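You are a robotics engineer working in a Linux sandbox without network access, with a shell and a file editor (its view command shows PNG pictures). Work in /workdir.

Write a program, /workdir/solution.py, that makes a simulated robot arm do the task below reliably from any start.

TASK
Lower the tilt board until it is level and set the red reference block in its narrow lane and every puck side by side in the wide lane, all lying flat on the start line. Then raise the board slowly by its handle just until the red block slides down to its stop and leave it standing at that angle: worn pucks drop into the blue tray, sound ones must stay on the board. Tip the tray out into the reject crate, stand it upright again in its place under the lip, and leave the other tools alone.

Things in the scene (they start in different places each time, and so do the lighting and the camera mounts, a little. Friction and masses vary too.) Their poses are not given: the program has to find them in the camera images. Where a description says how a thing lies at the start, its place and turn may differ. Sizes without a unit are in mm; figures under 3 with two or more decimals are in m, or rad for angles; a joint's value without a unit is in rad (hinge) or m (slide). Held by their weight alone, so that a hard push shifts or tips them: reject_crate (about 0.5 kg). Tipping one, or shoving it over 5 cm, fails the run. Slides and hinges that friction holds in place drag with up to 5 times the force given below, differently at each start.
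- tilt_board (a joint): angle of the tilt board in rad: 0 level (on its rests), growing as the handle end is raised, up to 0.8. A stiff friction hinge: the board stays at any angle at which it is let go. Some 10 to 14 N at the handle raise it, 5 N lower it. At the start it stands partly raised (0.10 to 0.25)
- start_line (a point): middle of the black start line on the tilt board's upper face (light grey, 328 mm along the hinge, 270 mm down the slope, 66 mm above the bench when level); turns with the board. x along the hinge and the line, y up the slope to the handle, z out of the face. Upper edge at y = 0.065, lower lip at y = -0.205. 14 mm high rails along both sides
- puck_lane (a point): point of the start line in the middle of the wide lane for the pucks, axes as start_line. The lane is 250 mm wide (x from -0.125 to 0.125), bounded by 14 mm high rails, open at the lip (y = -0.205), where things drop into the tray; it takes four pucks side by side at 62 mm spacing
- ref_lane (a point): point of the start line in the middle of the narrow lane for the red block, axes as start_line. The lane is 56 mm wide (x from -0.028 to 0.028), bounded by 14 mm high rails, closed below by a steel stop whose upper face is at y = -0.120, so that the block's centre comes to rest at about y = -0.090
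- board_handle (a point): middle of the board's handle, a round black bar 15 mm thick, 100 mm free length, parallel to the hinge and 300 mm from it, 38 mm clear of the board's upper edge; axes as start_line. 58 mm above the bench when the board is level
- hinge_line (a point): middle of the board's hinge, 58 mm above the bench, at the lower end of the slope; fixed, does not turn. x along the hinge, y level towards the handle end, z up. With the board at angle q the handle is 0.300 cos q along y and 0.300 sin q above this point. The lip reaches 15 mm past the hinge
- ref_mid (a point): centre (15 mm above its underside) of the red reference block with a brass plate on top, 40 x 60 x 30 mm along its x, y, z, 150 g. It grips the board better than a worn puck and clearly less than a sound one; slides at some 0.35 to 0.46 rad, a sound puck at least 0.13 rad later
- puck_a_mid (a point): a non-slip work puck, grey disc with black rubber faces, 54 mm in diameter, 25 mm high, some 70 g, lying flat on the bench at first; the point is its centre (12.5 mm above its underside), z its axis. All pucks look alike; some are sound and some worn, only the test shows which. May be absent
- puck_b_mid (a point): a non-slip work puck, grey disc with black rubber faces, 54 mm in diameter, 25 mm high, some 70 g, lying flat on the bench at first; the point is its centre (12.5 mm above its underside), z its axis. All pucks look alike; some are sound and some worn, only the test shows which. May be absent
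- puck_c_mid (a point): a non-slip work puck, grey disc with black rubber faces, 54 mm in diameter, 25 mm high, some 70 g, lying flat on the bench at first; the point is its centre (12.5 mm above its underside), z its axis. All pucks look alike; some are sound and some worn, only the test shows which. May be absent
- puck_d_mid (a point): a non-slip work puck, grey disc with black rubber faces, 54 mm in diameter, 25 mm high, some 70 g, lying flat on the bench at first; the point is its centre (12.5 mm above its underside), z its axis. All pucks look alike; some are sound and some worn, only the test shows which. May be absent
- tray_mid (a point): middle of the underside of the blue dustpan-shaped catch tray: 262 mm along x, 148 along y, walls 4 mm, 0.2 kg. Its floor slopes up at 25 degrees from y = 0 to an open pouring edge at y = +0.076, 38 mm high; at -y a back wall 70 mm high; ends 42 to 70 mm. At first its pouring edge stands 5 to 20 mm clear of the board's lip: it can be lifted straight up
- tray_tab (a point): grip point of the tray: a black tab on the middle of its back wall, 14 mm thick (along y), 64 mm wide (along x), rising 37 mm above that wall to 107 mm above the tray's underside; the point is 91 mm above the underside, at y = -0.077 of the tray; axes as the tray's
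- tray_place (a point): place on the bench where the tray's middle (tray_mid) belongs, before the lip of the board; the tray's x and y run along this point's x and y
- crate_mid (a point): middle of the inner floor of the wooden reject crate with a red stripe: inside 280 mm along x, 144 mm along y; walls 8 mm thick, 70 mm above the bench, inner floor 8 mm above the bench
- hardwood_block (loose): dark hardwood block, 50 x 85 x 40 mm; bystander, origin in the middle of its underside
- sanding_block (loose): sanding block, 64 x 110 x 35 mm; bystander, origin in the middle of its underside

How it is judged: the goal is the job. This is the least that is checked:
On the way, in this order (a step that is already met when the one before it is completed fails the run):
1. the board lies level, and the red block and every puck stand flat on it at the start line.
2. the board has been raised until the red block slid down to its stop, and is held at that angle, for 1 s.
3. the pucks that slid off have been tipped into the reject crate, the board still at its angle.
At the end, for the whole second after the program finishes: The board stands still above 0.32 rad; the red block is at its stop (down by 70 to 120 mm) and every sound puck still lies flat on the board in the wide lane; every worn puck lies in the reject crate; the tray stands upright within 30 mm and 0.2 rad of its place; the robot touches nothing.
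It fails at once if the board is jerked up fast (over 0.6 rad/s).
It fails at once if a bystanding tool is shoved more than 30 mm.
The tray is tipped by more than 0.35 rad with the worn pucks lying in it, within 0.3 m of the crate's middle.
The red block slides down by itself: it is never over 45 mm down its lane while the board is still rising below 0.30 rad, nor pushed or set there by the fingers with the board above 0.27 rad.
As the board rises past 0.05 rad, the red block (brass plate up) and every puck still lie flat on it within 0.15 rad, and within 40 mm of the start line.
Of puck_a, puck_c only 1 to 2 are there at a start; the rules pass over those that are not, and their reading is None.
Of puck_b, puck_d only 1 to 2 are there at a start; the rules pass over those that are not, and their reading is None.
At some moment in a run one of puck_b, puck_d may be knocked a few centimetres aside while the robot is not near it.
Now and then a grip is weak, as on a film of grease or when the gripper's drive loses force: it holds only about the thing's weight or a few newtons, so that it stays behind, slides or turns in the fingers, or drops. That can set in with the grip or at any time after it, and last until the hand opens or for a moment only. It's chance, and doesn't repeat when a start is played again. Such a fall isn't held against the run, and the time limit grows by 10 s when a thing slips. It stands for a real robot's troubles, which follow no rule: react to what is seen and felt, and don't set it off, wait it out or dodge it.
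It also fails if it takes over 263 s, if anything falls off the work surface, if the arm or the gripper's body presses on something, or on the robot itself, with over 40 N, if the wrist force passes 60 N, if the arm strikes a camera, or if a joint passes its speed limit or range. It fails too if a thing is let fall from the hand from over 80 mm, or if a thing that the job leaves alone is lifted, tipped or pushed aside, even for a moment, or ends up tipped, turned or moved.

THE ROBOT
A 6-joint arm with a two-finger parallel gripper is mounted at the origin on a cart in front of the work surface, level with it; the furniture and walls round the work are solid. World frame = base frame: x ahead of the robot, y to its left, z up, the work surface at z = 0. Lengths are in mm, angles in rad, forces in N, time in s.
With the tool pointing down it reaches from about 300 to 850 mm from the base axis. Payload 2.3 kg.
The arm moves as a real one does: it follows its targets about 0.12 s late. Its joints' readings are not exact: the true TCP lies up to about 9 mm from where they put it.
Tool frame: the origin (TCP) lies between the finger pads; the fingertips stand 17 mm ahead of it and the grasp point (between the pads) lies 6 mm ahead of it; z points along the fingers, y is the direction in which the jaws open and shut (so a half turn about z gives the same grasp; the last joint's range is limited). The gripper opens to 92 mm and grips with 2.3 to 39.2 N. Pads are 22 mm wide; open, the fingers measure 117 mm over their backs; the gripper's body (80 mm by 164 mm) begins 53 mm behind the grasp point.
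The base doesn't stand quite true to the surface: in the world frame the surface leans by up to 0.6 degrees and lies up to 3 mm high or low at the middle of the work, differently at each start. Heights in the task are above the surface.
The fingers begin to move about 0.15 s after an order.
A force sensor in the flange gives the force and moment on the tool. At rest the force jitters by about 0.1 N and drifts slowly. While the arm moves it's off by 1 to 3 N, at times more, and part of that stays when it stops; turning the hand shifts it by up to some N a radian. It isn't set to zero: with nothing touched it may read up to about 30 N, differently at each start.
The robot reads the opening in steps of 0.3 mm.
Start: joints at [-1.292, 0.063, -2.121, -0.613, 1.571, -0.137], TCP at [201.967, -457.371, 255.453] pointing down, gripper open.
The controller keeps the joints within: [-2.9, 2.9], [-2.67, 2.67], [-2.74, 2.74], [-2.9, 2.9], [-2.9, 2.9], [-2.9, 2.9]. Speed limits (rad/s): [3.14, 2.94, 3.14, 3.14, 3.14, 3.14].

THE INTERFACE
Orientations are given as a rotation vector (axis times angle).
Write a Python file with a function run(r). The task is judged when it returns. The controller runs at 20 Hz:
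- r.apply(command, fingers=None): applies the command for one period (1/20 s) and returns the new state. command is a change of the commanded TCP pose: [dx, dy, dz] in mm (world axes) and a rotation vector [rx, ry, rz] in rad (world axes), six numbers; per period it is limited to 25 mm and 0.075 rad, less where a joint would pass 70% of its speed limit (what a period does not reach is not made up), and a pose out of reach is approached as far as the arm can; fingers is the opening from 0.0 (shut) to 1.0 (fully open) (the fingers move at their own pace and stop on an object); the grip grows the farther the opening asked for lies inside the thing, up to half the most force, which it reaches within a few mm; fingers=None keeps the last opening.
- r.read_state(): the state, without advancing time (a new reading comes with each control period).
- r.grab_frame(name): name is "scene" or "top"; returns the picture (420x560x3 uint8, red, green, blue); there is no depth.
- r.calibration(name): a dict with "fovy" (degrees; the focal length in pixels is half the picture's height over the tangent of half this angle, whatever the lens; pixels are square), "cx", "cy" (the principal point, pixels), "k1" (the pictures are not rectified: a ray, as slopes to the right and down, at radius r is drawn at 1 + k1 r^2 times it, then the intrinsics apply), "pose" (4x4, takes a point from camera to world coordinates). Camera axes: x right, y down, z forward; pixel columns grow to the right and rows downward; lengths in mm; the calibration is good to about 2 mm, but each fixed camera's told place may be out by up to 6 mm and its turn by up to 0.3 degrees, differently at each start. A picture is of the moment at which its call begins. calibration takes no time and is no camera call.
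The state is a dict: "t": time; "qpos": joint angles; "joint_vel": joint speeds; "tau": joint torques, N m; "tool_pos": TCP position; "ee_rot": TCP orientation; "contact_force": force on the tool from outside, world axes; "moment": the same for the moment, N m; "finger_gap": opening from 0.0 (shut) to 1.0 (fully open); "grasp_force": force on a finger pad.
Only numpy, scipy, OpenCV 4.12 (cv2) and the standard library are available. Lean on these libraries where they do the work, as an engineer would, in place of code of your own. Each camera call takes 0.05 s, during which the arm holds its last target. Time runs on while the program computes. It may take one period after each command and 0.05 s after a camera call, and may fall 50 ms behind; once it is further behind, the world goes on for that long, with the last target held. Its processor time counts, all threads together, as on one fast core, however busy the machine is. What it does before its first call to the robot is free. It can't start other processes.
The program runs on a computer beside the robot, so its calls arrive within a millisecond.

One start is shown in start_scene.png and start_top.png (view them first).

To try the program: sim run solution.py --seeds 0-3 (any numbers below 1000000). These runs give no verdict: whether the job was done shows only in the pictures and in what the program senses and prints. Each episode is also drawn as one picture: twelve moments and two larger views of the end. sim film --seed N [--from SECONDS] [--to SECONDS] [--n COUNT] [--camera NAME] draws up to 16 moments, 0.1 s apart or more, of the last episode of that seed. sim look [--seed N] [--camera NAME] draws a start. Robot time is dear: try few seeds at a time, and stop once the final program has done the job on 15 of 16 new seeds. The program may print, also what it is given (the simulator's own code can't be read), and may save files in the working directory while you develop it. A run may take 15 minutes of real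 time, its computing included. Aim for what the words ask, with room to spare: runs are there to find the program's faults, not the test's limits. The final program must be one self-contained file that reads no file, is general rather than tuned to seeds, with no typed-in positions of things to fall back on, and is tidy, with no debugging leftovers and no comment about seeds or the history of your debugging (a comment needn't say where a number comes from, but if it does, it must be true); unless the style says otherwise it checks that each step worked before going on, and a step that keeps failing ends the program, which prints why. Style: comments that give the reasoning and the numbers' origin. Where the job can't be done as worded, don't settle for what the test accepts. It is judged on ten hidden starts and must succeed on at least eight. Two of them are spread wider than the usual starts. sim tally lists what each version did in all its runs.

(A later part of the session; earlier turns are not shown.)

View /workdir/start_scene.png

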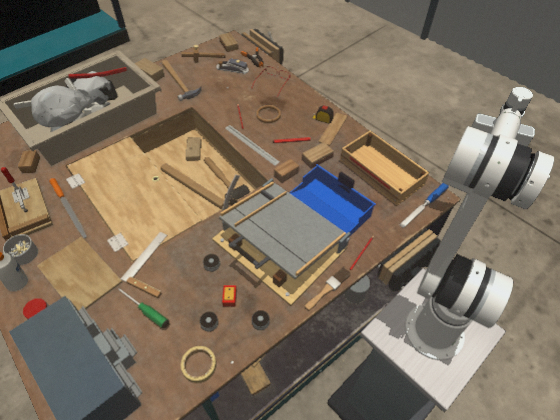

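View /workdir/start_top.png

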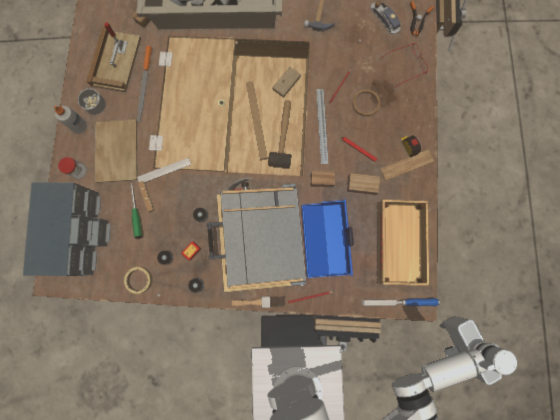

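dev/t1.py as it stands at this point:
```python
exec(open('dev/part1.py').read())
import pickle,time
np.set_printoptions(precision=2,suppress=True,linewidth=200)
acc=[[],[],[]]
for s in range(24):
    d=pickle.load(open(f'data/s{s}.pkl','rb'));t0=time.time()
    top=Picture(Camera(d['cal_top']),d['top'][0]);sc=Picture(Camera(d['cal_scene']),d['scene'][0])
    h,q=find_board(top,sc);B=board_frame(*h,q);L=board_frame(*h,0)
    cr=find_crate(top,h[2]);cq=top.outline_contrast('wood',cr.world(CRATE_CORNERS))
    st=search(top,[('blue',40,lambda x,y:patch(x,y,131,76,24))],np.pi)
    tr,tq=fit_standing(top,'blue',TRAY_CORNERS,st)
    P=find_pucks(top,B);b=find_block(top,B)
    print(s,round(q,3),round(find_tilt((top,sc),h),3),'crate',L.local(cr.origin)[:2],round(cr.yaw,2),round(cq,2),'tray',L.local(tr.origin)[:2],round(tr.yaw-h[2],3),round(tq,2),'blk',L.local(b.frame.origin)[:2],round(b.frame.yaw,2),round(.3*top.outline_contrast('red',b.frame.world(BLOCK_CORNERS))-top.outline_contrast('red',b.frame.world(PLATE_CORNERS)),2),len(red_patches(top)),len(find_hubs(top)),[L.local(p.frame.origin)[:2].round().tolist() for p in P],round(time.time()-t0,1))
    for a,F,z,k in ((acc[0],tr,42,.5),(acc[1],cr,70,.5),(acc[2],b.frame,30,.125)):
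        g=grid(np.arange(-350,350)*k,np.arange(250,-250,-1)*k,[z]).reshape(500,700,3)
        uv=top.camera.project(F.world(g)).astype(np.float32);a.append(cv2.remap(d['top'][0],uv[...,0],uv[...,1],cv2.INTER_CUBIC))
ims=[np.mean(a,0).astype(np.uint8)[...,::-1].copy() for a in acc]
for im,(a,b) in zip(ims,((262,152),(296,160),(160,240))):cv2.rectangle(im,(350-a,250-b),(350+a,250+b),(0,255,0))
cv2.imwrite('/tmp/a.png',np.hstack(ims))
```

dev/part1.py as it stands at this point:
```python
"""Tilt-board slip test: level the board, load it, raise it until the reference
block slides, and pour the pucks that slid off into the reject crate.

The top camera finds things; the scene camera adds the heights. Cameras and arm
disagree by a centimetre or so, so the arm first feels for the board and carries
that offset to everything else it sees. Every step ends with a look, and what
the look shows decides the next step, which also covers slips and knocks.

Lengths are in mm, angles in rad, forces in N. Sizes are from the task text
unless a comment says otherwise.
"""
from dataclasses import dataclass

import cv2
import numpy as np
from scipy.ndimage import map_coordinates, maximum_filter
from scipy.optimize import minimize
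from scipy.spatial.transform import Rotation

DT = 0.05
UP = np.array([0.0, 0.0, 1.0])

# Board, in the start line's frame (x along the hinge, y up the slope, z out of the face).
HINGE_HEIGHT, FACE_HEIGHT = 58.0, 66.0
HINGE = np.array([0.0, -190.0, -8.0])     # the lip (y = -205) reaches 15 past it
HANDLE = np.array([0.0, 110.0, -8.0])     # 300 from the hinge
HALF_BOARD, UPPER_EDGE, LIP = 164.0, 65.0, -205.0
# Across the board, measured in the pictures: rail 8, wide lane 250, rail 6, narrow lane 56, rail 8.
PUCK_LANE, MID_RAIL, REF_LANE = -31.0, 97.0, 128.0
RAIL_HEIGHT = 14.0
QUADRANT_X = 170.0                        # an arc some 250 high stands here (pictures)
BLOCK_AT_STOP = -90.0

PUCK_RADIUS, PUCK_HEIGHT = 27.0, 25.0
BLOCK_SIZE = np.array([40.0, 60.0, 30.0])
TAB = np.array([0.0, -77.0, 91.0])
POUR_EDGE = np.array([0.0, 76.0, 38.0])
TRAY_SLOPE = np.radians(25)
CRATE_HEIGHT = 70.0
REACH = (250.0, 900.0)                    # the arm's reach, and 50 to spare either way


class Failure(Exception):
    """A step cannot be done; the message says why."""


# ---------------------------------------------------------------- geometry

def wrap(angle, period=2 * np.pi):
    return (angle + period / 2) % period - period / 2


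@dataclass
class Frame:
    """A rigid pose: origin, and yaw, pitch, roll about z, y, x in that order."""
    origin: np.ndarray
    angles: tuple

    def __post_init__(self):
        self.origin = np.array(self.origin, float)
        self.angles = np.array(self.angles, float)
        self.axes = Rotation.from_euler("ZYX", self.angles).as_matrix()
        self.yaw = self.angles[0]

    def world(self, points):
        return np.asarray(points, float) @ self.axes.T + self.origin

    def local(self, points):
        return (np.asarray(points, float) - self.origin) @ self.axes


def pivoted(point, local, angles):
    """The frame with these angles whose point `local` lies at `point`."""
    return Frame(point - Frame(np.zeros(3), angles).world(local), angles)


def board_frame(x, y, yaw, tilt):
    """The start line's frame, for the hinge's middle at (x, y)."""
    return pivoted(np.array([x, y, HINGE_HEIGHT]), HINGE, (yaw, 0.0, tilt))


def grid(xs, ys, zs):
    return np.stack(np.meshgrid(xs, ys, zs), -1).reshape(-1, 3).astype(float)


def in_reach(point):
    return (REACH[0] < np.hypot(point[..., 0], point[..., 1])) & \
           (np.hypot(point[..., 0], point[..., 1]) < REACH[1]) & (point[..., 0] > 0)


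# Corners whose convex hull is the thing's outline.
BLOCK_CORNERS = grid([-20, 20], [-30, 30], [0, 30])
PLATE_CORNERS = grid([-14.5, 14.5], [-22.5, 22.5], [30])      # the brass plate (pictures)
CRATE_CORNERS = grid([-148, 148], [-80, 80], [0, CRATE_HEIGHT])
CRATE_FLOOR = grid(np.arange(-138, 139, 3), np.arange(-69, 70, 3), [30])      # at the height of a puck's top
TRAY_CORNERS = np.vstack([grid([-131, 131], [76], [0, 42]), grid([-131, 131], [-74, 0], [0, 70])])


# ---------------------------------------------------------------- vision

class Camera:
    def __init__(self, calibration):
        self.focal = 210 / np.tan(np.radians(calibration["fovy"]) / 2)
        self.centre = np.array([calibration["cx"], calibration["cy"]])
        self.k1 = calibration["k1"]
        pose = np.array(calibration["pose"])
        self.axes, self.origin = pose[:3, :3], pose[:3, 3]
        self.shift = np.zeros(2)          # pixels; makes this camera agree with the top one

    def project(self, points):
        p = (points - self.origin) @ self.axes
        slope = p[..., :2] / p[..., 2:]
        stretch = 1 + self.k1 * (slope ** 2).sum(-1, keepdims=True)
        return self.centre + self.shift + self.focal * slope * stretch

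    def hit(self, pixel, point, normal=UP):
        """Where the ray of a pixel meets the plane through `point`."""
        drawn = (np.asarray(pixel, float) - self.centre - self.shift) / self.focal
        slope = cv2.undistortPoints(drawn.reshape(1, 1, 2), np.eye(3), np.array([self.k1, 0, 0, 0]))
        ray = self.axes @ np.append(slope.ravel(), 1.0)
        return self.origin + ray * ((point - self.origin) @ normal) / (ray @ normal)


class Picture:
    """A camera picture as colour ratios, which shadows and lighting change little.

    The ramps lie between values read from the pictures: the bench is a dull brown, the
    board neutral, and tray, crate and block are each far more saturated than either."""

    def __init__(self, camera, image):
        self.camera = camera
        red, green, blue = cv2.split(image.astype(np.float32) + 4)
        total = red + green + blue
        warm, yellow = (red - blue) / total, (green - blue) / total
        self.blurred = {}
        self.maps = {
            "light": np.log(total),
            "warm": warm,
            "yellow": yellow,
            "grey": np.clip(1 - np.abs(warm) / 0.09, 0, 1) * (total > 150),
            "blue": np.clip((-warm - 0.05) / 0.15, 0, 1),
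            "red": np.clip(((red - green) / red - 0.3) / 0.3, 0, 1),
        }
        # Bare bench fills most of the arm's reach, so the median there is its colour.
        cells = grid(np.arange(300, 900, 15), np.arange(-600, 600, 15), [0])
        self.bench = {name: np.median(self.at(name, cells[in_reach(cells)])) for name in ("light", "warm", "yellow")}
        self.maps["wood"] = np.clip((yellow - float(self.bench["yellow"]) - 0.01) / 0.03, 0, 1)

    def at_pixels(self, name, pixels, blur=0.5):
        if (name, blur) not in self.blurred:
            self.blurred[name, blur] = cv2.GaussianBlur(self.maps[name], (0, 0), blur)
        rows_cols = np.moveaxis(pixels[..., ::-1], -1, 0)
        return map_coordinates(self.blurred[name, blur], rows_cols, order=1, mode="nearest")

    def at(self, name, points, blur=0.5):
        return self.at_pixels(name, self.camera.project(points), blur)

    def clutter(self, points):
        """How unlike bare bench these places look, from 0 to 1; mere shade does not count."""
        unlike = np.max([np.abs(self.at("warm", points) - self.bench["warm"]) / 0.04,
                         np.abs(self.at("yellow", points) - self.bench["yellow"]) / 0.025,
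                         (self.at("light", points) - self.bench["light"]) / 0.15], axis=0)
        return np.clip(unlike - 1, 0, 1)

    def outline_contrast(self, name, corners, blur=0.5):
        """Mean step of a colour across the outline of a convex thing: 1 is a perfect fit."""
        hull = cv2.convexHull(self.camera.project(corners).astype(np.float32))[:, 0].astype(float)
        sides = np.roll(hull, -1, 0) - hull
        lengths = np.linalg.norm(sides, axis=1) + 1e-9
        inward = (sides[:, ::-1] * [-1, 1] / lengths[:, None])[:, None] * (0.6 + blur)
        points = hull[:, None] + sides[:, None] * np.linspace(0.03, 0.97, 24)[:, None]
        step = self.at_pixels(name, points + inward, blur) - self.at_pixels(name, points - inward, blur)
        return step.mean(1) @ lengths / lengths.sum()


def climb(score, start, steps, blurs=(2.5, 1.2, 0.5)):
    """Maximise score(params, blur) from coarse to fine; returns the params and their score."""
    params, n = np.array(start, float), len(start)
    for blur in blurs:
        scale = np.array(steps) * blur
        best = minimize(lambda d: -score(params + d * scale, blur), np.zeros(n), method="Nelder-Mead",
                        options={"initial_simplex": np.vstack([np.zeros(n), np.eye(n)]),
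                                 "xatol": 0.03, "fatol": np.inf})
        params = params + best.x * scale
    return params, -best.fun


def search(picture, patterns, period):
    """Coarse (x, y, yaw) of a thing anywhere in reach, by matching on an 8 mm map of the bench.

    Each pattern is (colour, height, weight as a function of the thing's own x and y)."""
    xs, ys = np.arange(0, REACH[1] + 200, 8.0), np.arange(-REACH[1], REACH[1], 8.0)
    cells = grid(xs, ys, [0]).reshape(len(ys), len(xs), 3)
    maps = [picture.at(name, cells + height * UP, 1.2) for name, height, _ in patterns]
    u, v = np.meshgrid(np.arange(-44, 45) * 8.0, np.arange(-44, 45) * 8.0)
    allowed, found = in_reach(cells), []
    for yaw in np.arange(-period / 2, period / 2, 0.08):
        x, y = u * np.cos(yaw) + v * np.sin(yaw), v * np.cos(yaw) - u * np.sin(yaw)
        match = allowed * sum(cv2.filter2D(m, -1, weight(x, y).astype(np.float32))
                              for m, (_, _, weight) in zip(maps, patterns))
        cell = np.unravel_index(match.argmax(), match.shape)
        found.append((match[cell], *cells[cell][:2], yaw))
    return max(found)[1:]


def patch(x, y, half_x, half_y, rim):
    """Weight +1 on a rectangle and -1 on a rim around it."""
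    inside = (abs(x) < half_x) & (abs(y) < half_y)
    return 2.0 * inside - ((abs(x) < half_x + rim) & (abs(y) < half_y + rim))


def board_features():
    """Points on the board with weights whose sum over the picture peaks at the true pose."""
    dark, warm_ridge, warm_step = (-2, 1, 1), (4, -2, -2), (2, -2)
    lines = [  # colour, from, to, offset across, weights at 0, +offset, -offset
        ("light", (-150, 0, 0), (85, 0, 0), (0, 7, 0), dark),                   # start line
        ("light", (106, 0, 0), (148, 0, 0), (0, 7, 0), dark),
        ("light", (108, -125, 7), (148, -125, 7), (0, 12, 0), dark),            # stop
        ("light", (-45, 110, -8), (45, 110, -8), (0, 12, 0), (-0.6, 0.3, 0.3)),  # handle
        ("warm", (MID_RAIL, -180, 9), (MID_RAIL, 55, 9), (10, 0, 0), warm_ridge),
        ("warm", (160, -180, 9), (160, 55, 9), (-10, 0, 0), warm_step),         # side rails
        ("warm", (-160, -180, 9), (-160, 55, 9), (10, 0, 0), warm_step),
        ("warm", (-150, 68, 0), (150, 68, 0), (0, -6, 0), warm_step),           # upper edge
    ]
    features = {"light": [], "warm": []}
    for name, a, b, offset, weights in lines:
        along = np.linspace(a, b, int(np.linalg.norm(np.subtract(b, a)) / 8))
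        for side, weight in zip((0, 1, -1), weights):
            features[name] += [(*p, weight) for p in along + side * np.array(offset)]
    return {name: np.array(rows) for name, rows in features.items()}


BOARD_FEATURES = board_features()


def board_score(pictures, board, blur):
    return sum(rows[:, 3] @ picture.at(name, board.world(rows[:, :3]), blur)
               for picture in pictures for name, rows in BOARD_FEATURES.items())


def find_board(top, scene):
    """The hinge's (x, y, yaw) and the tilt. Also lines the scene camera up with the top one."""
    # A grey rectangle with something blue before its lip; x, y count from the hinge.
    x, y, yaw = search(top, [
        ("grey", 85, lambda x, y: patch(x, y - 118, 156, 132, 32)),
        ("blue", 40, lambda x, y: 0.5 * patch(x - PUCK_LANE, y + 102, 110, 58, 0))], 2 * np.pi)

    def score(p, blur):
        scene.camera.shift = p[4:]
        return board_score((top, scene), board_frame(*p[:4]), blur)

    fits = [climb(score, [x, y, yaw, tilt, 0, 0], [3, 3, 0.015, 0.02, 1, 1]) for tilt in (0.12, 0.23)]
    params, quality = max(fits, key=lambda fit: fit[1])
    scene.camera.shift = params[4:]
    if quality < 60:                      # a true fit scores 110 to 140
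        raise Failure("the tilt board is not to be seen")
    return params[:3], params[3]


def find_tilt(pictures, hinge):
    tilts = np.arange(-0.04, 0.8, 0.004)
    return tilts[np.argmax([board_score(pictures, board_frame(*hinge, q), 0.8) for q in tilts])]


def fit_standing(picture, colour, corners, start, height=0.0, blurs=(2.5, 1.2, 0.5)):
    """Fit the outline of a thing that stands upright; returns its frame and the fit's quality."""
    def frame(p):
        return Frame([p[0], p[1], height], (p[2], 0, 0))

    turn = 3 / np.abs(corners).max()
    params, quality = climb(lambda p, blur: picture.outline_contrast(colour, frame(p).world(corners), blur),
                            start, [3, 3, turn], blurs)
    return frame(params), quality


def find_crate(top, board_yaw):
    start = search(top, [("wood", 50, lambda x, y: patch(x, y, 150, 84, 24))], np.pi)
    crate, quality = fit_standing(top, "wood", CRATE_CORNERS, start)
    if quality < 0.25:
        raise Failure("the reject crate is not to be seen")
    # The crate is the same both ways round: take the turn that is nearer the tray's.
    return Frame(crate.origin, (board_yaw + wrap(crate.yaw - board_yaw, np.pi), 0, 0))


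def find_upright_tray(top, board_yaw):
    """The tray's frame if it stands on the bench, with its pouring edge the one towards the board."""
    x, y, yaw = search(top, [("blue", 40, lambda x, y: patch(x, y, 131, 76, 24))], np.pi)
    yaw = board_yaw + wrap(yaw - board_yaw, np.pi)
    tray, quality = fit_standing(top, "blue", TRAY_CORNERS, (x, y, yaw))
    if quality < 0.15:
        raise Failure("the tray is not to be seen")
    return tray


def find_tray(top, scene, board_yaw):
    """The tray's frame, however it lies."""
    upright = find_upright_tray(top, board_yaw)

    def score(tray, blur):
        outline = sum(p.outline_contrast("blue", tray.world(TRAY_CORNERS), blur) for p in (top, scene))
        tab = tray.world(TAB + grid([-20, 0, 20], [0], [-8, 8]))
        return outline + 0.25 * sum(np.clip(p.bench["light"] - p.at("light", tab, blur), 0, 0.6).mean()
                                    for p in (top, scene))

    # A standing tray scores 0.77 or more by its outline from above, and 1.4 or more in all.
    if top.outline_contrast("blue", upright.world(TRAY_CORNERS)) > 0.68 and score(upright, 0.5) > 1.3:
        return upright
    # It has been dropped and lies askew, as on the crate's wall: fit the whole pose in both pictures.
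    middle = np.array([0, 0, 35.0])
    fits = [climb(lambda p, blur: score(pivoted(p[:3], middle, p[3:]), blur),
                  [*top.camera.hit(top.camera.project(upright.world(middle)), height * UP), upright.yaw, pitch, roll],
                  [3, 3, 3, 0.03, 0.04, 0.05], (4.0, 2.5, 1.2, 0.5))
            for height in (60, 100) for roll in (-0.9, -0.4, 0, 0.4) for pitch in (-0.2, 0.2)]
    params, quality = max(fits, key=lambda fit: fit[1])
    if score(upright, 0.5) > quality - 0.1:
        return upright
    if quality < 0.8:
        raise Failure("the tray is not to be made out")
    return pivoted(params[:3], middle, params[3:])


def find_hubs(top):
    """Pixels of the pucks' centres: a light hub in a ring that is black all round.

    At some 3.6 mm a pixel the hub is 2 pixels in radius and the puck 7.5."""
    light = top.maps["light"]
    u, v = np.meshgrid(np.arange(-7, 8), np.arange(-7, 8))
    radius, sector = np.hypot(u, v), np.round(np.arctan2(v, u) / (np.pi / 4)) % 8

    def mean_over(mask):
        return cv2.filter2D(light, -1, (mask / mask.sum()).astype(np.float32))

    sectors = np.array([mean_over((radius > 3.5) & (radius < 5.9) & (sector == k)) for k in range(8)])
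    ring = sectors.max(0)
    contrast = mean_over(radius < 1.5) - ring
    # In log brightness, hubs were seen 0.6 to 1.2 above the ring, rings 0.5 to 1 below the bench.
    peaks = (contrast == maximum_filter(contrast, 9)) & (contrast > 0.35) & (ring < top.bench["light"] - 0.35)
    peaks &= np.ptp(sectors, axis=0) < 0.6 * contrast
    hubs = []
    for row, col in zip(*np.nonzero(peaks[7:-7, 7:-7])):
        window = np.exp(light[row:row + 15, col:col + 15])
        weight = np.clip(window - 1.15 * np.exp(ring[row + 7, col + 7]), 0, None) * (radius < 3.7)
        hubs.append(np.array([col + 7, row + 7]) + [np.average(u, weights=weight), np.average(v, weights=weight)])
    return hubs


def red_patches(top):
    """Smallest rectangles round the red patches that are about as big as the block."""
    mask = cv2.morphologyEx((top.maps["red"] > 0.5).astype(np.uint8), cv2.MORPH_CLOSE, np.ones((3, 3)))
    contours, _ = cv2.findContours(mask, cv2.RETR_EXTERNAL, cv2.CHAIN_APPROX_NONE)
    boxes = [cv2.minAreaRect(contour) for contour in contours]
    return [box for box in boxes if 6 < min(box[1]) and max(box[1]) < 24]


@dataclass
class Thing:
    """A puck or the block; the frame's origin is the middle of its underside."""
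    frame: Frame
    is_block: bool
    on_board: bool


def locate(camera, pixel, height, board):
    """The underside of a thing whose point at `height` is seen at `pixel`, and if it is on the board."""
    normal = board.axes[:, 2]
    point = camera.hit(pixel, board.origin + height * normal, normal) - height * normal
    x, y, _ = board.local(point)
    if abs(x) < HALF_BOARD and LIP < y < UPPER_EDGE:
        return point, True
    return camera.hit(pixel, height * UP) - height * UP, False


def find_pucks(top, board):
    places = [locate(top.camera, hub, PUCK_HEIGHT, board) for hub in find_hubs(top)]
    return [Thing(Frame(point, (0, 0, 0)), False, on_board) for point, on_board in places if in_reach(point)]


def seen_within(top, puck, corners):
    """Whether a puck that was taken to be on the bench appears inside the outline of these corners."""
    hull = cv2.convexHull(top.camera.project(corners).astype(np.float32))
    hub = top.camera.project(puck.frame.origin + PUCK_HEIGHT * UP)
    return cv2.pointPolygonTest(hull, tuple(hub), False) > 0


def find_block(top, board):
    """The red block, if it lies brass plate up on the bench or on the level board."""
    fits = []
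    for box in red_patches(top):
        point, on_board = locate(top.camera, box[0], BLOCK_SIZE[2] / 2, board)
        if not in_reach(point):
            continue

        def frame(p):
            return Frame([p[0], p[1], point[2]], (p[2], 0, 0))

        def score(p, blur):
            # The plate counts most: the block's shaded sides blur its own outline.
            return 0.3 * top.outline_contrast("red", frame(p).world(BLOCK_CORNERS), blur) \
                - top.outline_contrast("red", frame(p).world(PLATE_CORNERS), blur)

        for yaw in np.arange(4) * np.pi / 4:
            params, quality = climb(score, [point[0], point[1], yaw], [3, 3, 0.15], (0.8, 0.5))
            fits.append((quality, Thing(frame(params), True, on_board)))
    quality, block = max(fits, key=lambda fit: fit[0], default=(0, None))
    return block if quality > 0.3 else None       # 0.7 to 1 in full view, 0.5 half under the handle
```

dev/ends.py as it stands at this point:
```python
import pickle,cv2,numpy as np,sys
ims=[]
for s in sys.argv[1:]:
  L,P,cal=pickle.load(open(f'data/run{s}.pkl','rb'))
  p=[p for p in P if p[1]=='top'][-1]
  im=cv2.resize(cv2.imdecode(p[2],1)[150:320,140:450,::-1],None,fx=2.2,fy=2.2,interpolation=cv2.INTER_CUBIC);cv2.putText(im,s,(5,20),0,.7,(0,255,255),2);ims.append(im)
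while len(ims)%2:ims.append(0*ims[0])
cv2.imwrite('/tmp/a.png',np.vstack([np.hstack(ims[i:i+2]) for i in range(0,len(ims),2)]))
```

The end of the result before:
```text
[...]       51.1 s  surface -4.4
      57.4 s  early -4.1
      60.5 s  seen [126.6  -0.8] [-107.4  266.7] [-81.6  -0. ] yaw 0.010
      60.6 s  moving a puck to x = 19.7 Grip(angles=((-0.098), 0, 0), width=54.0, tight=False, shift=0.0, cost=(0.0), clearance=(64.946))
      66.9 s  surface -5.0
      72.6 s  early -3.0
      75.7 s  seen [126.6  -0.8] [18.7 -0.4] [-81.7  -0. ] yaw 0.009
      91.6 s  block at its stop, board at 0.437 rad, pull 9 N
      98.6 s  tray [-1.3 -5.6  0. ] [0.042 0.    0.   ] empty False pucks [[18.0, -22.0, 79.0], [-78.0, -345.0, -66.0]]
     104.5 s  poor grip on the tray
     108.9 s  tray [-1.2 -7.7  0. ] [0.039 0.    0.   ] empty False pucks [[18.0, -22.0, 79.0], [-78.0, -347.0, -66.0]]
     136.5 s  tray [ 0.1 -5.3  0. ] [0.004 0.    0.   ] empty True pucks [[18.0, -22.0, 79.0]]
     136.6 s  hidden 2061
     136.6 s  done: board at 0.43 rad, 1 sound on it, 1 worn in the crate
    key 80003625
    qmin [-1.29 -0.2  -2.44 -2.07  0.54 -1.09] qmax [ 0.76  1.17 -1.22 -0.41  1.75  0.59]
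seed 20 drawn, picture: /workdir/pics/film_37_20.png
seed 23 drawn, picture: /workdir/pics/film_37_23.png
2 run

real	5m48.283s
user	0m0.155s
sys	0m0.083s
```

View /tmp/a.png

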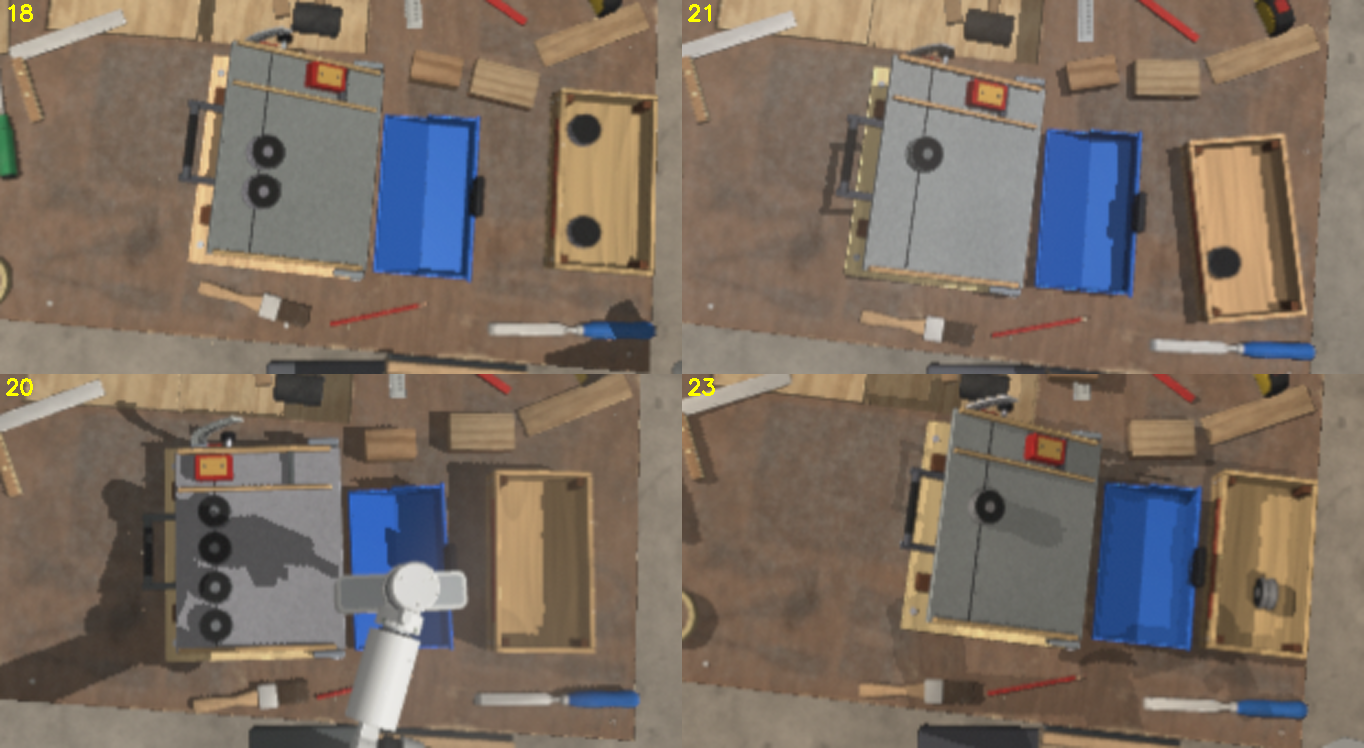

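```bash
cd /workdir; cat > dev/t5.py <<'E'
exec(open('dev/part1.py').read())
import pickle
np.set_printoptions(precision=2,suppress=True,linewidth=200)
u,v=np.meshgrid(np.arange(-12,13),np.arange(-12,13));rad=np.hypot(u,v);sec=np.round(np.arctan2(v,u)/(np.pi/4))%8
L,P,cal=pickle.load(open('data/run20.pkl','rb'));im=cv2.imdecode(P[-1][2],1)
top=Picture(Camera(cal['top']),im);print(find_hubs(top),top.bench);L=top.maps['light']
for c,r in ((237,212),(237,229),(237,246),(238,264)):
    w=L[r-2:r+3,c-2:c+3];k=np.unravel_index(w.argmax(),w.shape);r+=k[0]-2;c+=k[1]-2;w=L[r-12:r+13,c-12:c+13]
    S=np.array([w[(rad>3.5)&(rad<5.9)&(sec==k)].mean() for k in range(8)]);print(c,r,w[rad<1.5].mean(),S)
a=cv2.resize(im[185:285,200:300,::-1],None,fx=7,fy=7,interpolation=cv2.INTER_CUBIC)
L,P,cal=pickle.load(open('data/run21.pkl','rb'));im=cv2.imdecode(P[6][2],1)
b=cv2.resize(im[160:260,200:300,::-1],None,fx=7,fy=7,interpolation=cv2.INTER_CUBIC)
cv2.imwrite('/tmp/a.png',np.hstack([a,b]))
for i,s in enumerate(L):
    if 47.5<s['t']<55 and i%3==0: print(round(s['t'],2),s['tool_pos'].round(),s['contact_force'].round(1),s['moment'],round(s['finger_gap']*92,1),round(s['grasp_force'],1))
L,P,cal=pickle.load(open('data/run23.pkl','rb'))
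for i,s in enumerate(L):
    if 103.7<s['t']<104.9: print(round(s['t'],2),s['tool_pos'].round(),s['contact_force'].round(1),s['moment'],round(s['finger_gap']*92,1),round(s['grasp_force'],1))
E
python3 dev/t5.py
```

View /tmp/a.png

```text
[array([237.  , 228.57]), array([237.33, 246.46]), array([237.63, 263.9 ])] {'light': np.float32(5.757303), 'warm': np.float32(0.09737217), 'yellow': np.float32(0.044063136)}
238 211 5.5657396 [5.07 4.79 4.63 4.75 4.69 4.96 5.03 5.18]
237 228 5.342905 [4.62 4.64 4.62 4.62 4.62 4.64 4.62 4.63]
237 246 5.825686 [4.96 4.99 4.98 4.96 4.79 4.86 4.95 4.97]
238 264 5.8375063 [4.96 4.98 4.96 4.97 4.95 4.97 4.97 4.96]
47.58 [542. 153.  95.] [-6.3  5.9 -0.6] [-0.05  0.05 -0.03] 80.1 0.0
47.73 [542. 153.  94.] [-6.5  6.  -0.4] [-0.04  0.06 -0.03] 80.1 0.0
47.88 [542. 153.  92.] [-9.6  4.8  5.4] [-0.14  0.51 -0.06] 80.1 2.8
48.02 [542. 153.  93.] [-6.5  6.1 -0.5] [-0.04  0.06 -0.04] 80.1 0.1
48.17 [543. 153.  97.] [-6.1  5.7 -1. ] [-0.06  0.03 -0.02] 80.1 0.0
48.33 [542. 153.  98.] [-5.8  4.6 -0.5] [-0.03  0.07 -0.  ] 71.9 0.0
48.48 [542. 153.  98.] [-7.1  4.8  2.8] [-0.11  0.04 -0.07] 60.1 19.6
48.62 [542. 153.  98.] [-8.1  4.8  4.9] [-0.13  0.1  -0.08] 60.1 19.6
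48.77 [542. 153.  98.] [-5.7  5.2  2.9] [-0.03 -0.23 -0.04] 60.1 19.6
48.92 [540. 152. 101.] [-6.2  6.5 -3.3] [-0.04  0.16 -0.05] 60.1 19.6
49.08 [541. 152. 121.] [-7.3  6.1 -2.4] [-0.04  0.11 -0.02] 60.1 19.6
49.23 [542. 153. 139.] [-5.2  6.1 -1. ] [-0.05  0.1  -0.06] 60.1 19.6
49.38 [544. 153. 138.] [-7.1  5.9 -1.8] [-0.05  0.21 -0.05] 60.1 19.6
49.52 [562. 157. 136.] [-7.   5.8 -2.4] [-0.04  0.14 -0.04] 60.1 19.6
49.67 [586. 161. 137.] [-5.8  6.5 -1.7] [-0.04  0.09 -0.04] 60.1 19.6
49.83 [601. 163. 137.] [-5.8  6.4 -2.6] [-0.04  0.06 -0.06] 60.1 19.6
49.98 [606. 163. 137.] [-7.7  6.2 -2.4] [-0.04  0.2  -0.05] 60.1 19.6
50.12 [626. 161. 138.] [-6.7  6.4 -2.4] [-0.05  0.15 -0.06] 60.1 19.6
50.27 [655. 158. 139.] [-6.6  6.3 -1.3] [-0.03  0.13 -0.06] 60.1 19.6
50.42 [683. 155. 138.] [-5.7  7.1 -2.4] [-0.03  0.1  -0.05] 60.1 19.6
50.58 [699. 154. 138.] [-6.5  6.1 -2.3] [-0.05  0.06 -0.04] 60.1 19.6
50.73 [701. 153. 138.] [-6.5  5.9 -1.9] [-0.04  0.13 -0.05] 60.1 19.6
50.88 [701. 153. 139.] [-6.3  6.3 -1.9] [-0.04  0.14 -0.07] 60.1 19.6
51.02 [701. 153. 138.] [-6.3  6.4 -1.9] [-0.04  0.14 -0.08] 60.1 19.6
51.17 [701. 153. 133.] [-6.4  5.6 -2.2] [-0.04  0.13 -0.03] 60.1 19.6
51.33 [701. 153. 128.] [-6.2  5.9 -1.9] [-0.04  0.14 -0.05] 60.1 19.6
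51.48 [701. 154. 124.] [-6.8  5.7 -1.9] [-0.02  0.15 -0.04] 60.1 19.6
51.62 [701. 153. 120.] [-6.2  6.  -1.8] [-0.04  0.13 -0.05] 60.1 19.6
51.77 [701. 153. 115.] [-6.7  5.5 -1.2] [-0.02  0.16 -0.03] 60.1 19.6
51.92 [701. 153. 111.] [-6.1  6.2 -1.7] [-0.03  0.14 -0.06] 60.1 19.6
52.08 [701. 153. 106.] [-6.3  6.8 -2.1] [-0.05  0.13 -0.07] 60.1 19.6
52.23 [701. 153. 104.] [-6.1  6.  -2.2] [-0.04  0.14 -0.06] 60.1 19.6
52.38 [702. 153. 104.] [-6.   6.5 -2. ] [-0.04  0.13 -0.07] 60.1 19.6
52.52 [701. 153. 102.] [-5.8  6.2 -1.4] [-0.03  0.17 -0.07] 60.1 19.6
52.67 [701. 153. 100.] [-6.4  5.6 -1.4] [-0.03  0.16 -0.05] 60.1 19.6
52.83 [701. 153.  99.] [-6.5  6.  -1.7] [-0.03  0.14 -0.04] 60.1 19.6
52.98 [702. 153.  98.] [-8.3  6.1  3.3] [-0.24  0.28 -0.12] 60.1 19.6
53.12 [702. 153.  98.] [-7.6  5.6  1.8] [-0.26  0.3  -0.14] 60.1 19.6
53.27 [702. 153.  98.] [-6.   5.5 -0.8] [-0.05  0.05 -0.05] 63.0 0.0
53.42 [702. 153.  99.] [-6.3  6.1 -1. ] [-0.05  0.04 -0.05] 78.1 0.0
53.58 [702. 153.  99.] [-6.3  5.9 -1. ] [-0.05  0.05 -0.06] 79.8 0.0
53.73 [702. 153.  99.] [-6.4  5.9 -0.9] [-0.06  0.05 -0.05] 80.1 0.0
53.88 [702. 153. 102.] [-6.4  6.4 -1.9] [-0.06  0.04 -0.04] 80.1 0.0
54.02 [702. 153. 123.] [-5.7  6.1 -1.3] [-0.06  0.04 -0.07] 80.1 0.0
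54.17 [702. 153. 156.] [-6.3  5.7 -1.2] [-0.04  0.05 -0.04] 80.1 0.0
54.33 [702. 153. 187.] [-5.3  6.1 -0.5] [-0.06  0.04 -0.06] 80.1 0.0
54.48 [703. 154. 206.] [-6.   6.2  0.2] [-0.05  0.04 -0.07] 80.1 0.0
54.62 [699. 153. 205.] [-4.7  6.  -0.8] [-0.06  0.   -0.07] 80.1 0.0
54.77 [679. 154. 201.] [-6.   6.2 -0.5] [-0.04  0.04 -0.04] 80.1 0.0
54.92 [649. 157. 201.] [-6.1  5.9 -1. ] [-0.05  0.05 -0.06] 80.1 0.0
103.72 [ 524. -315.  107.] [-16.7  11.2  -2.2] [-0.11 -0.08  0.61] 43.9 0.0
103.78 [ 524. -315.  106.] [-16.4  11.9  -2.3] [-0.11 -0.08  0.6 ] 43.9 0.0
103.83 [ 524. -315.  106.] [-16.   11.6  -2.3] [-0.1  -0.08  0.6 ] 43.9 0.0
103.88 [ 524. -315.  106.] [-16.2  11.2  -1.7] [-0.1  -0.09  0.6 ] 43.9 0.0
103.92 [ 524. -315.  106.] [-16.2  11.3  -1.8] [-0.1  -0.08  0.61] 43.9 0.0
103.97 [ 524. -315.  106.] [-16.2  11.   -1.6] [-0.1  -0.08  0.61] 43.9 0.0
104.03 [ 524. -315.  106.] [-16.5  10.9  -1.7] [-0.1  -0.09  0.61] 41.2 0.0
104.08 [ 524. -315.  106.] [-16.3  11.1  -1.7] [-0.09 -0.08  0.6 ] 35.9 0.0
104.12 [ 524. -315.  106.] [-16.4  11.1  -1.9] [-0.1  -0.09  0.61] 29.8 0.0
104.17 [ 524. -315.  106.] [-16.3  11.4  -1.5] [-0.09 -0.09  0.61] 23.3 0.0
104.22 [ 524. -315.  107.] [-16.6  12.1  -1.4] [-0.   -0.06  0.6 ] 16.8 0.3
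104.28 [ 524. -315.  107.] [-17.4  12.5  -1.2] [-0.06 -0.01  0.66] 13.8 19.6
104.33 [ 524. -315.  107.] [-17.   11.2  -2.6] [-0.21 -0.04  0.61] 13.8 19.6
104.38 [ 524. -315.  107.] [-16.8  11.3  -2.5] [-0.21 -0.07  0.62] 13.8 19.6
104.42 [ 524. -315.  107.] [-16.9  11.2  -2.7] [-0.21 -0.1   0.62] 13.8 19.6
104.47 [ 524. -315.  107.] [-17.1  11.6  -1.6] [-0.13 -0.02  0.62] 14.1 7.2
104.53 [ 524. -315.  107.] [-17.1  11.6  -1.6] [-0.1  -0.03  0.63] 14.1 5.9
104.58 [ 524. -315.  107.] [-17.   11.8  -1.8] [-0.1  -0.04  0.62] 14.1 5.8
104.62 [ 524. -315.  107.] [-17.   11.9  -1.7] [-0.1  -0.07  0.62] 14.1 5.8
104.67 [ 524. -315.  107.] [-16.9  11.6  -2. ] [-0.1  -0.07  0.62] 14.1 5.8
104.72 [ 524. -315.  107.] [-17.   11.1  -1.6] [-0.11 -0.09  0.63] 16.8 0.0
104.78 [ 524. -315.  107.] [-16.8  11.5  -1.8] [-0.11 -0.08  0.62] 22.1 0.0
104.83 [ 524. -315.  107.] [-16.7  11.3  -1.8] [-0.1  -0.08  0.62] 28.3 0.0
104.88 [ 524. -315.  107.] [-16.7  11.6  -1.7] [-0.1  -0.09  0.62] 34.8 0.0
```

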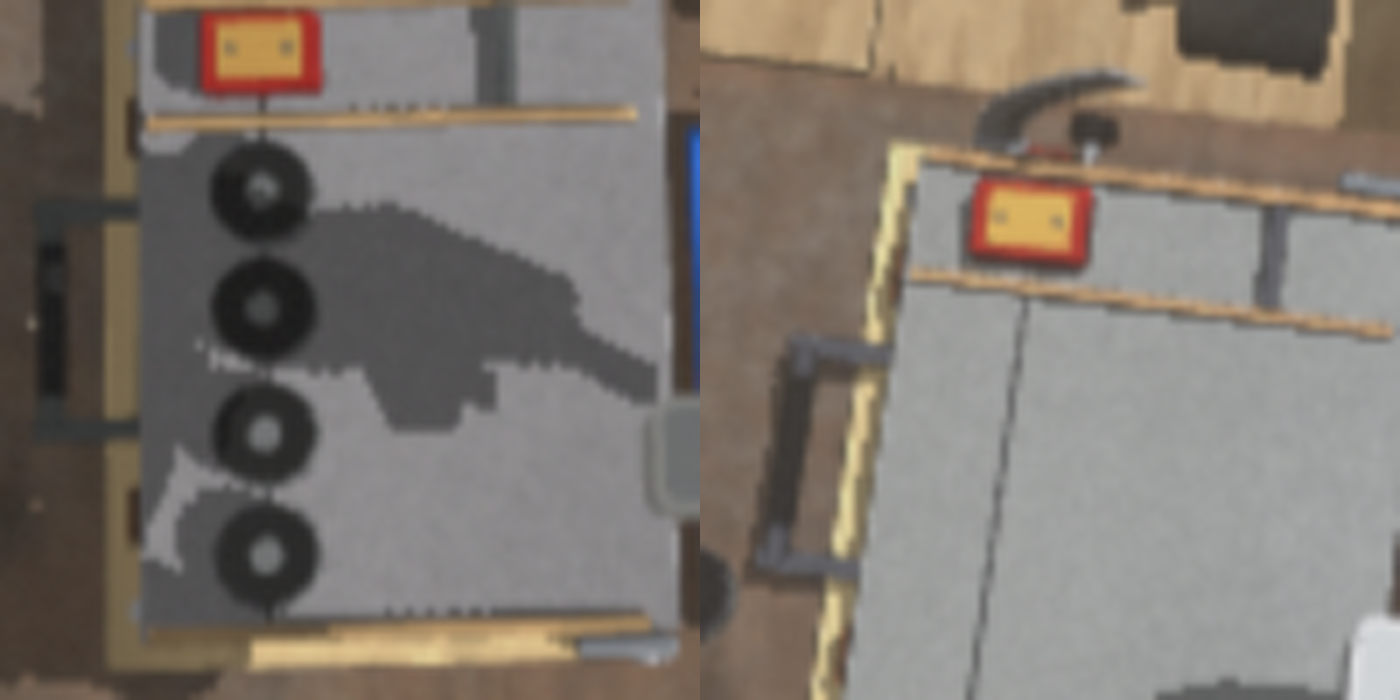

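```bash
cd /workdir; python3 - <<'E'
s=open('dev/part1.py').read()
a=s.index('def find_hubs');b=s.index('def red_patches')
s=s[:a]+'''def find_discs(picture, with_hub):
    """Pixels of the pucks' upper faces: black all round, with a light hub, or plain if upside down.

    At some 3.5 mm a pixel the hub is 2 pixels in radius and the puck 7.5."""
    light = picture.maps["light"]
    u, v = np.meshgrid(np.arange(-11, 12), np.arange(-11, 12))
    radius, sector = np.hypot(u, v), np.round(np.arctan2(v, u) / (np.pi / 4)) % 8

    def mean_over(mask):
        return cv2.filter2D(light, -1, (mask / mask.sum()).astype(np.float32))

    def sectors(inner, outer):
        return np.array([mean_over((radius > inner) & (radius < outer) & (sector == k)) for k in range(8)])

    # In log brightness, hubs were seen 0.6 to 1.2 above the ring, rings 0.5 to 1 below the bench.
    ring, hub = sectors(3.5, 5.9), mean_over(radius < 1.5)
    black = ring.max(0) < picture.bench["light"] - 0.35
    if with_hub:
        contrast = hub - ring.mean(0)
        found = black & (contrast > 0.4) & (hub > ring.max(0) + 0.2)
    else:
        around = sectors(8.5, 11)         # two of its sectors may be neighbouring pucks
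        contrast = around.mean(0) - mean_over(radius < 7)
        found = black & (hub < ring.mean(0) + 0.2) & (np.sort(around, 0)[2] > ring.mean(0) + 0.25)
    found &= contrast == maximum_filter(contrast, 9)
    discs = []
    for row, col in zip(*np.nonzero(found[11:-11, 11:-11])):
        above_black = light[row:row + 23, col:col + 23] - ring[:, row + 11, col + 11].mean()
        weight = np.clip(above_black - 0.15, 0, 0.4) * (radius < 3.7) if with_hub else \\
            np.clip(0.3 - above_black, 0, 0.2) * (radius < 8.5)
        discs.append(np.array([col + 11 + np.average(u, weights=weight), row + 11 + np.average(v, weights=weight)]))
    return discs


'''+s[b:]
s=s.replace('''def find_pucks(top, board):
    places = [locate(top.camera, hub, PUCK_HEIGHT, board) for hub in find_hubs(top)]
''','''def find_pucks(picture, board, with_hub=True):
    places = [locate(picture.camera, disc, PUCK_HEIGHT, board) for disc in find_discs(picture, with_hub)]
''')
a=s.index('def red_patches');b=s.index('@dataclass\nclass Thing')
s=s[:a]+s[a:b].replace('top','picture').replace('< 24','< 28')+s[b:]
a=s.index('def find_block');s=s[:a]+s[a:].replace('(top','(picture').replace('top.','picture.')
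open('dev/part1.py','w').write(s)
E
cat > dev/t6.py <<'E'
exec(open('dev/part1.py').read())
import pickle
np.set_printoptions(precision=1,suppress=True,linewidth=200)
for s in range(24):
    d=pickle.load(open(f'data/s{s}.pkl','rb'))
    top=Picture(Camera(d['cal_top']),d['top'][0]);sc=Picture(Camera(d['cal_scene']),d['scene'][0])
    h,q=find_board(top,sc);B=board_frame(*h,q);L=board_frame(*h,0)
    A=[L.local(p.frame.origin)[:2] for p in find_pucks(top,B)];S=[L.local(p.frame.origin)[:2] for p in find_pucks(sc,B)]
    b1,b2=find_block(top,B),find_block(sc,B)
    print(s,len(A),len(S),[str(min((x-a for a in A),key=np.linalg.norm)) for x in S],'plain',[str(L.local(p.frame.origin)[:2]) for p in find_pucks(top,B,False)],'blk',b2 and ((b2.frame.origin-b1.frame.origin)[:2],round(wrap(b2.frame.yaw-b1.frame.yaw,np.pi),2)))
for s in (0,5,18,20,21,23):
    _,P,cal=pickle.load(open(f'data/run{s}.pkl','rb'));o=[]
    for t,n,im in P:
        if n=='top':
            top=Picture(Camera(cal['top']),cv2.imdecode(im,1));B=board_frame(560,-50,0,0)
            o.append('%d/%d'%(len(find_pucks(top,B)),len(find_pucks(top,B,False))))
    print(s,*o)
E
python3 dev/t6.py
```

```text
0 3 3 ['[ 1.2 -0.3]', '[ 1.1 -0.5]', '[ 0.9 -1. ]'] plain ['[265.6 -79.6]', '[ 263.8 -107.1]'] blk (array([0.8, 0.2]), np.float64(-0.01))
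1 2 2 ['[ 3.3 -2.9]', '[ 2.9 -3.7]'] plain ['[259.6 -64.6]', '[257.3 -91.9]', '[ -34.  -373.6]'] blk (array([ 1.9, -2.8]), np.float64(-0.0))
2 3 3 ['[ 0.9 -1.1]', '[ 0.8 -1.1]', '[ 0.7 -1.7]'] plain ['[275.  -20.6]', '[273.4 -47.6]', '[ -26.  -385.5]'] blk (array([ 0.6, -1.3]), np.float64(0.01))
3 3 3 ['[0.3 1.1]', '[-0.5  1. ]', '[-0.2  1.3]'] plain ['[255.8 -90.5]', '[ 251.  -117.7]', '[-306.5 -567.7]', '[-330.  -574.4]'] blk (array([-0.5,  2.2]), np.float64(-0.01))
4 3 3 ['[-2.4  1.5]', '[-2.3 -0.6]', '[-2.7 -0.6]'] plain ['[ -23.5 -379.2]'] blk (array([-1.1,  0.4]), np.float64(-0.0))
5 4 5 ['[ -48.2 -580.2]', '[ 0.7 -1.4]', '[ 0.7 -2.6]', '[ 0.3 -3.1]', '[ 0.  -2.5]'] plain ['[266.5 -58.7]', '[264.2 -82.7]', '[ -35.1 -372.4]', '[-303.3 -687.7]'] blk (array([-0.2, -1.4]), np.float64(-0.01))
6 3 3 ['[ 1.5 -0.3]', '[ 1.9 -0.3]', '[ 2.1 -0.2]'] plain ['[ 265.8 -109.9]', '[ 261.4 -140.2]'] blk (array([ 2.3, -0.3]), np.float64(-0.01))
7 2 2 ['[ 3.2 -0.4]', '[ 3.8 -0.6]'] plain ['[261.1  19.6]', '[260.9  -7. ]', '[ -32.6 -375.7]'] blk (array([ 3.4, -0.8]), np.float64(0.01))
8 4 4 ['[ 0.8 -0.1]', '[ 1.8 -0.7]', '[ 1.4 -0.5]', '[ 1.2 -0.7]'] plain ['[257.6 -65.1]', '[251.3 -88.4]', '[ -30.2 -373.8]'] blk (array([ 0.7, -0.3]), np.float64(-0.0))
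9 3 5 ['[-125.7 -119.5]', '[-0.7  1.5]', '[-2.2  1.8]', '[-1.5  1.6]', '[-257.7 -112.7]'] plain ['[ 258.7 -209.7]', '[ 251.1 -233.8]', '[-248.1 -140.7]', '[-403.2 -350.5]'] blk (array([-1.4,  1.2]), np.float64(-0.01))
10 2 2 ['[ 2.3 -1.1]', '[ 2.3 -1.7]'] plain ['[ 271.5 -106.5]', '[ 269.3 -134.6]', '[-259.6 -580.7]'] blk (array([ 1.6, -1.3]), np.float64(0.01))
11 3 4 ['[-1.1  2.3]', '[-1.1  2. ]', '[-1.3  2.5]', '[-296.4  -14.3]'] plain ['[270.5 -67.3]', '[269.2 -94. ]', '[ -32.  -380.4]', '[-188.4 -631.4]'] blk (array([-1. ,  2.3]), np.float64(0.03))
12 3 4 ['[-1.6  0. ]', '[-2.4 -0.2]', '[-2.2  0.4]', '[-241.6   45.9]'] plain ['[256.   -9.6]', '[257.4 -36.7]', '[ -26.7 -374.6]', '[-276.7 -491.6]'] blk (array([-3.2,  0.4]), np.float64(0.0))
13 3 4 ['[-321.6 -999.1]', '[ 0.6 -0.5]', '[ 0.5 -0.5]', '[ 0.1 -0.7]'] plain ['[277.1 -53.5]', '[274.3 -84.2]', '[ -24.8 -376. ]'] blk (array([-0.2, -0.8]), np.float64(-0.0))
14 3 3 ['[1.  1.3]', '[1.  0.9]', '[1.7 1. ]'] plain ['[248.6 -92.5]', '[ 241.7 -119.6]', '[ -28.4 -375.4]', '[-332.2 -265.1]', '[-361.7 -506.9]'] blk (array([1.2, 1.2]), np.float64(0.02))
15 2 3 ['[ 4.7 -3.2]', '[ 4.9 -2.9]', '[-259.6 -160.5]'] plain ['[259.  -69.5]', '[257.2 -97.7]', '[-259.5 -519.6]'] blk (array([ 3.6, -2.8]), np.float64(-0.0))
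16 4 4 ['[1.1 1. ]', '[1.5 1.7]', '[2.2 2.1]', '[2.2 2.3]'] plain ['[270.2 -66.8]', '[267.6 -91.2]', '[ -36.3 -375.5]'] blk (array([1.9, 2.1]), np.float64(-0.0))
17 2 2 ['[ 1.5 -1.9]', '[ 1.5 -2.6]'] plain ['[277.7 -67.9]', '[274.9 -96.2]'] blk (array([ 1.3, -2. ]), np.float64(-0.0))
18 4 4 ['[ 1.4 -1. ]', '[ 1.4 -0.6]', '[ 2.  -0.6]', '[1.3 0.4]'] plain ['[256.2 -69.1]', '[255.5 -96.1]', '[-202.2 -625.3]', '[-260.8 -581.2]', '[-511.1 -637.3]'] blk (array([1.3, 0. ]), np.float64(-0.01))
19 3 3 ['[-0.1 -0.3]', '[-0. -1.]', '[-0.4 -1.5]'] plain ['[260.7 -43.6]', '[255.8 -69.2]', '[ -22.8 -371.3]'] blk (array([-0.2, -0.7]), np.float64(-0.01))
20 4 8 ['[ -319.5 -1237.9]', '[ -334.2 -1173. ]', '[ -348.5 -1101.3]', '[0.3 2.3]', '[ 19.2 -21. ]', '[0.5 2. ]', '[0.9 2.8]', '[0.7 3.1]'] plain ['[ 280.  -127.5]'] blk (array([-0.5,  3.3]), np.float64(-0.01))
21 2 3 ['[ 0.9 -1.1]', '[ 1.5 -1.7]', '[-249.1  -39.9]'] plain ['[267.7 -85.9]', '[ 266.6 -111.9]', '[  -7.  -464.6]', '[ -27.7 -376.9]', '[-115.  -485.6]'] blk (array([ 0.2, -0.1]), np.float64(0.01))
22 2 2 ['[-0.4  0.8]', '[-1.   0.7]'] plain ['[ 264.6 -103.1]', '[ 261.6 -127.8]', '[ -5.1 134.4]', '[-235.7 -673.9]'] blk (array([-1.9,  1.4]), np.float64(0.01))
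23 2 2 ['[-2.8  2.9]', '[-2.5  3.1]'] plain ['[248.5  17.1]', '[-46.8 296.6]', '[ -17.5 -393.1]', '[-272.   -20.3]'] blk (array([-3.5,  3.2]), np.float64(0.02))
0 3/2 3/3 3/3 3/3 3/3 3/3 3/3 3/3 2/4 2/4 2/4 2/4 2/4 2/4 2/3 2/4 2/4 2/4 2/4 2/4 2/5 2/4 2/4 2/4 2/4 2/4 2/4 2/3 2/4 2/3 2/3 2/4 2/3 2/3 2/4 2/4 2/4 2/5 2/4 2/5 2/4 2/3 2/3 3/4 1/3
5 4/4 4/3 4/3 4/3 4/3 4/3 4/3 4/3 4/3 4/3 3/3 3/3 3/3 3/3 3/3 3/3 3/3 3/3 3/3 4/3 4/3 4/3 4/3 5/3 4/3 4/3 4/3 4/3 4/3 4/3 4/3 4/3 4/3 4/3 4/4 4/3 4/3 4/3 4/3 4/3 4/3 4/4 4/3 4/4 4/4 4/4 4/3 4/3 2/4
18 4/5 4/5 4/6 4/6 4/6 4/6 4/6 4/5 4/6 3/7 3/6 3/6 3/5 3/6 3/6 2/6 3/5 4/5 4/4 4/5 4/5 4/5 4/5 4/5 4/5 4/6 4/5 4/5 4/5 4/5 4/5 4/5 4/5 4/4 4/4 4/4 4/4 4/5 4/6 4/5 4/6 4/6 4/6 4/5 4/5 2/7
20 4/1 4/1 4/1 4/1 4/1 4/1 4/1 4/1 4/1 4/1 4/1
21 2/5 2/6 2/6 2/6 2/6 2/6 2/6 2/6 1/6 1/7 1/5 1/5 1/6 1/5 1/6 1/6 1/6 1/6 2/5 2/5 2/5 2/5 2/5 2/5 2/5 2/5 2/5 2/5 2/5 2/5 2/5 2/5 2/5 2/5 2/5 2/5 2/5 2/5 2/5 2/5 2/5 2/5 2/5 2/5 2/5 2/5 2/5 2/5 1/5
23 2/4 2/4 2/4 2/3 2/3 2/3 2/3 2/2 2/2 2/2 2/2 2/2 2/2 2/2 2/2 2/2 2/2 2/2 2/2 2/2 2/2 2/2 2/2 2/2 2/2 3/2 2/2 2/2 2/2 2/3 2/2 2/2 2/2 2/2 2/2 2/2 2/2 2/3 2/2 1/2
```

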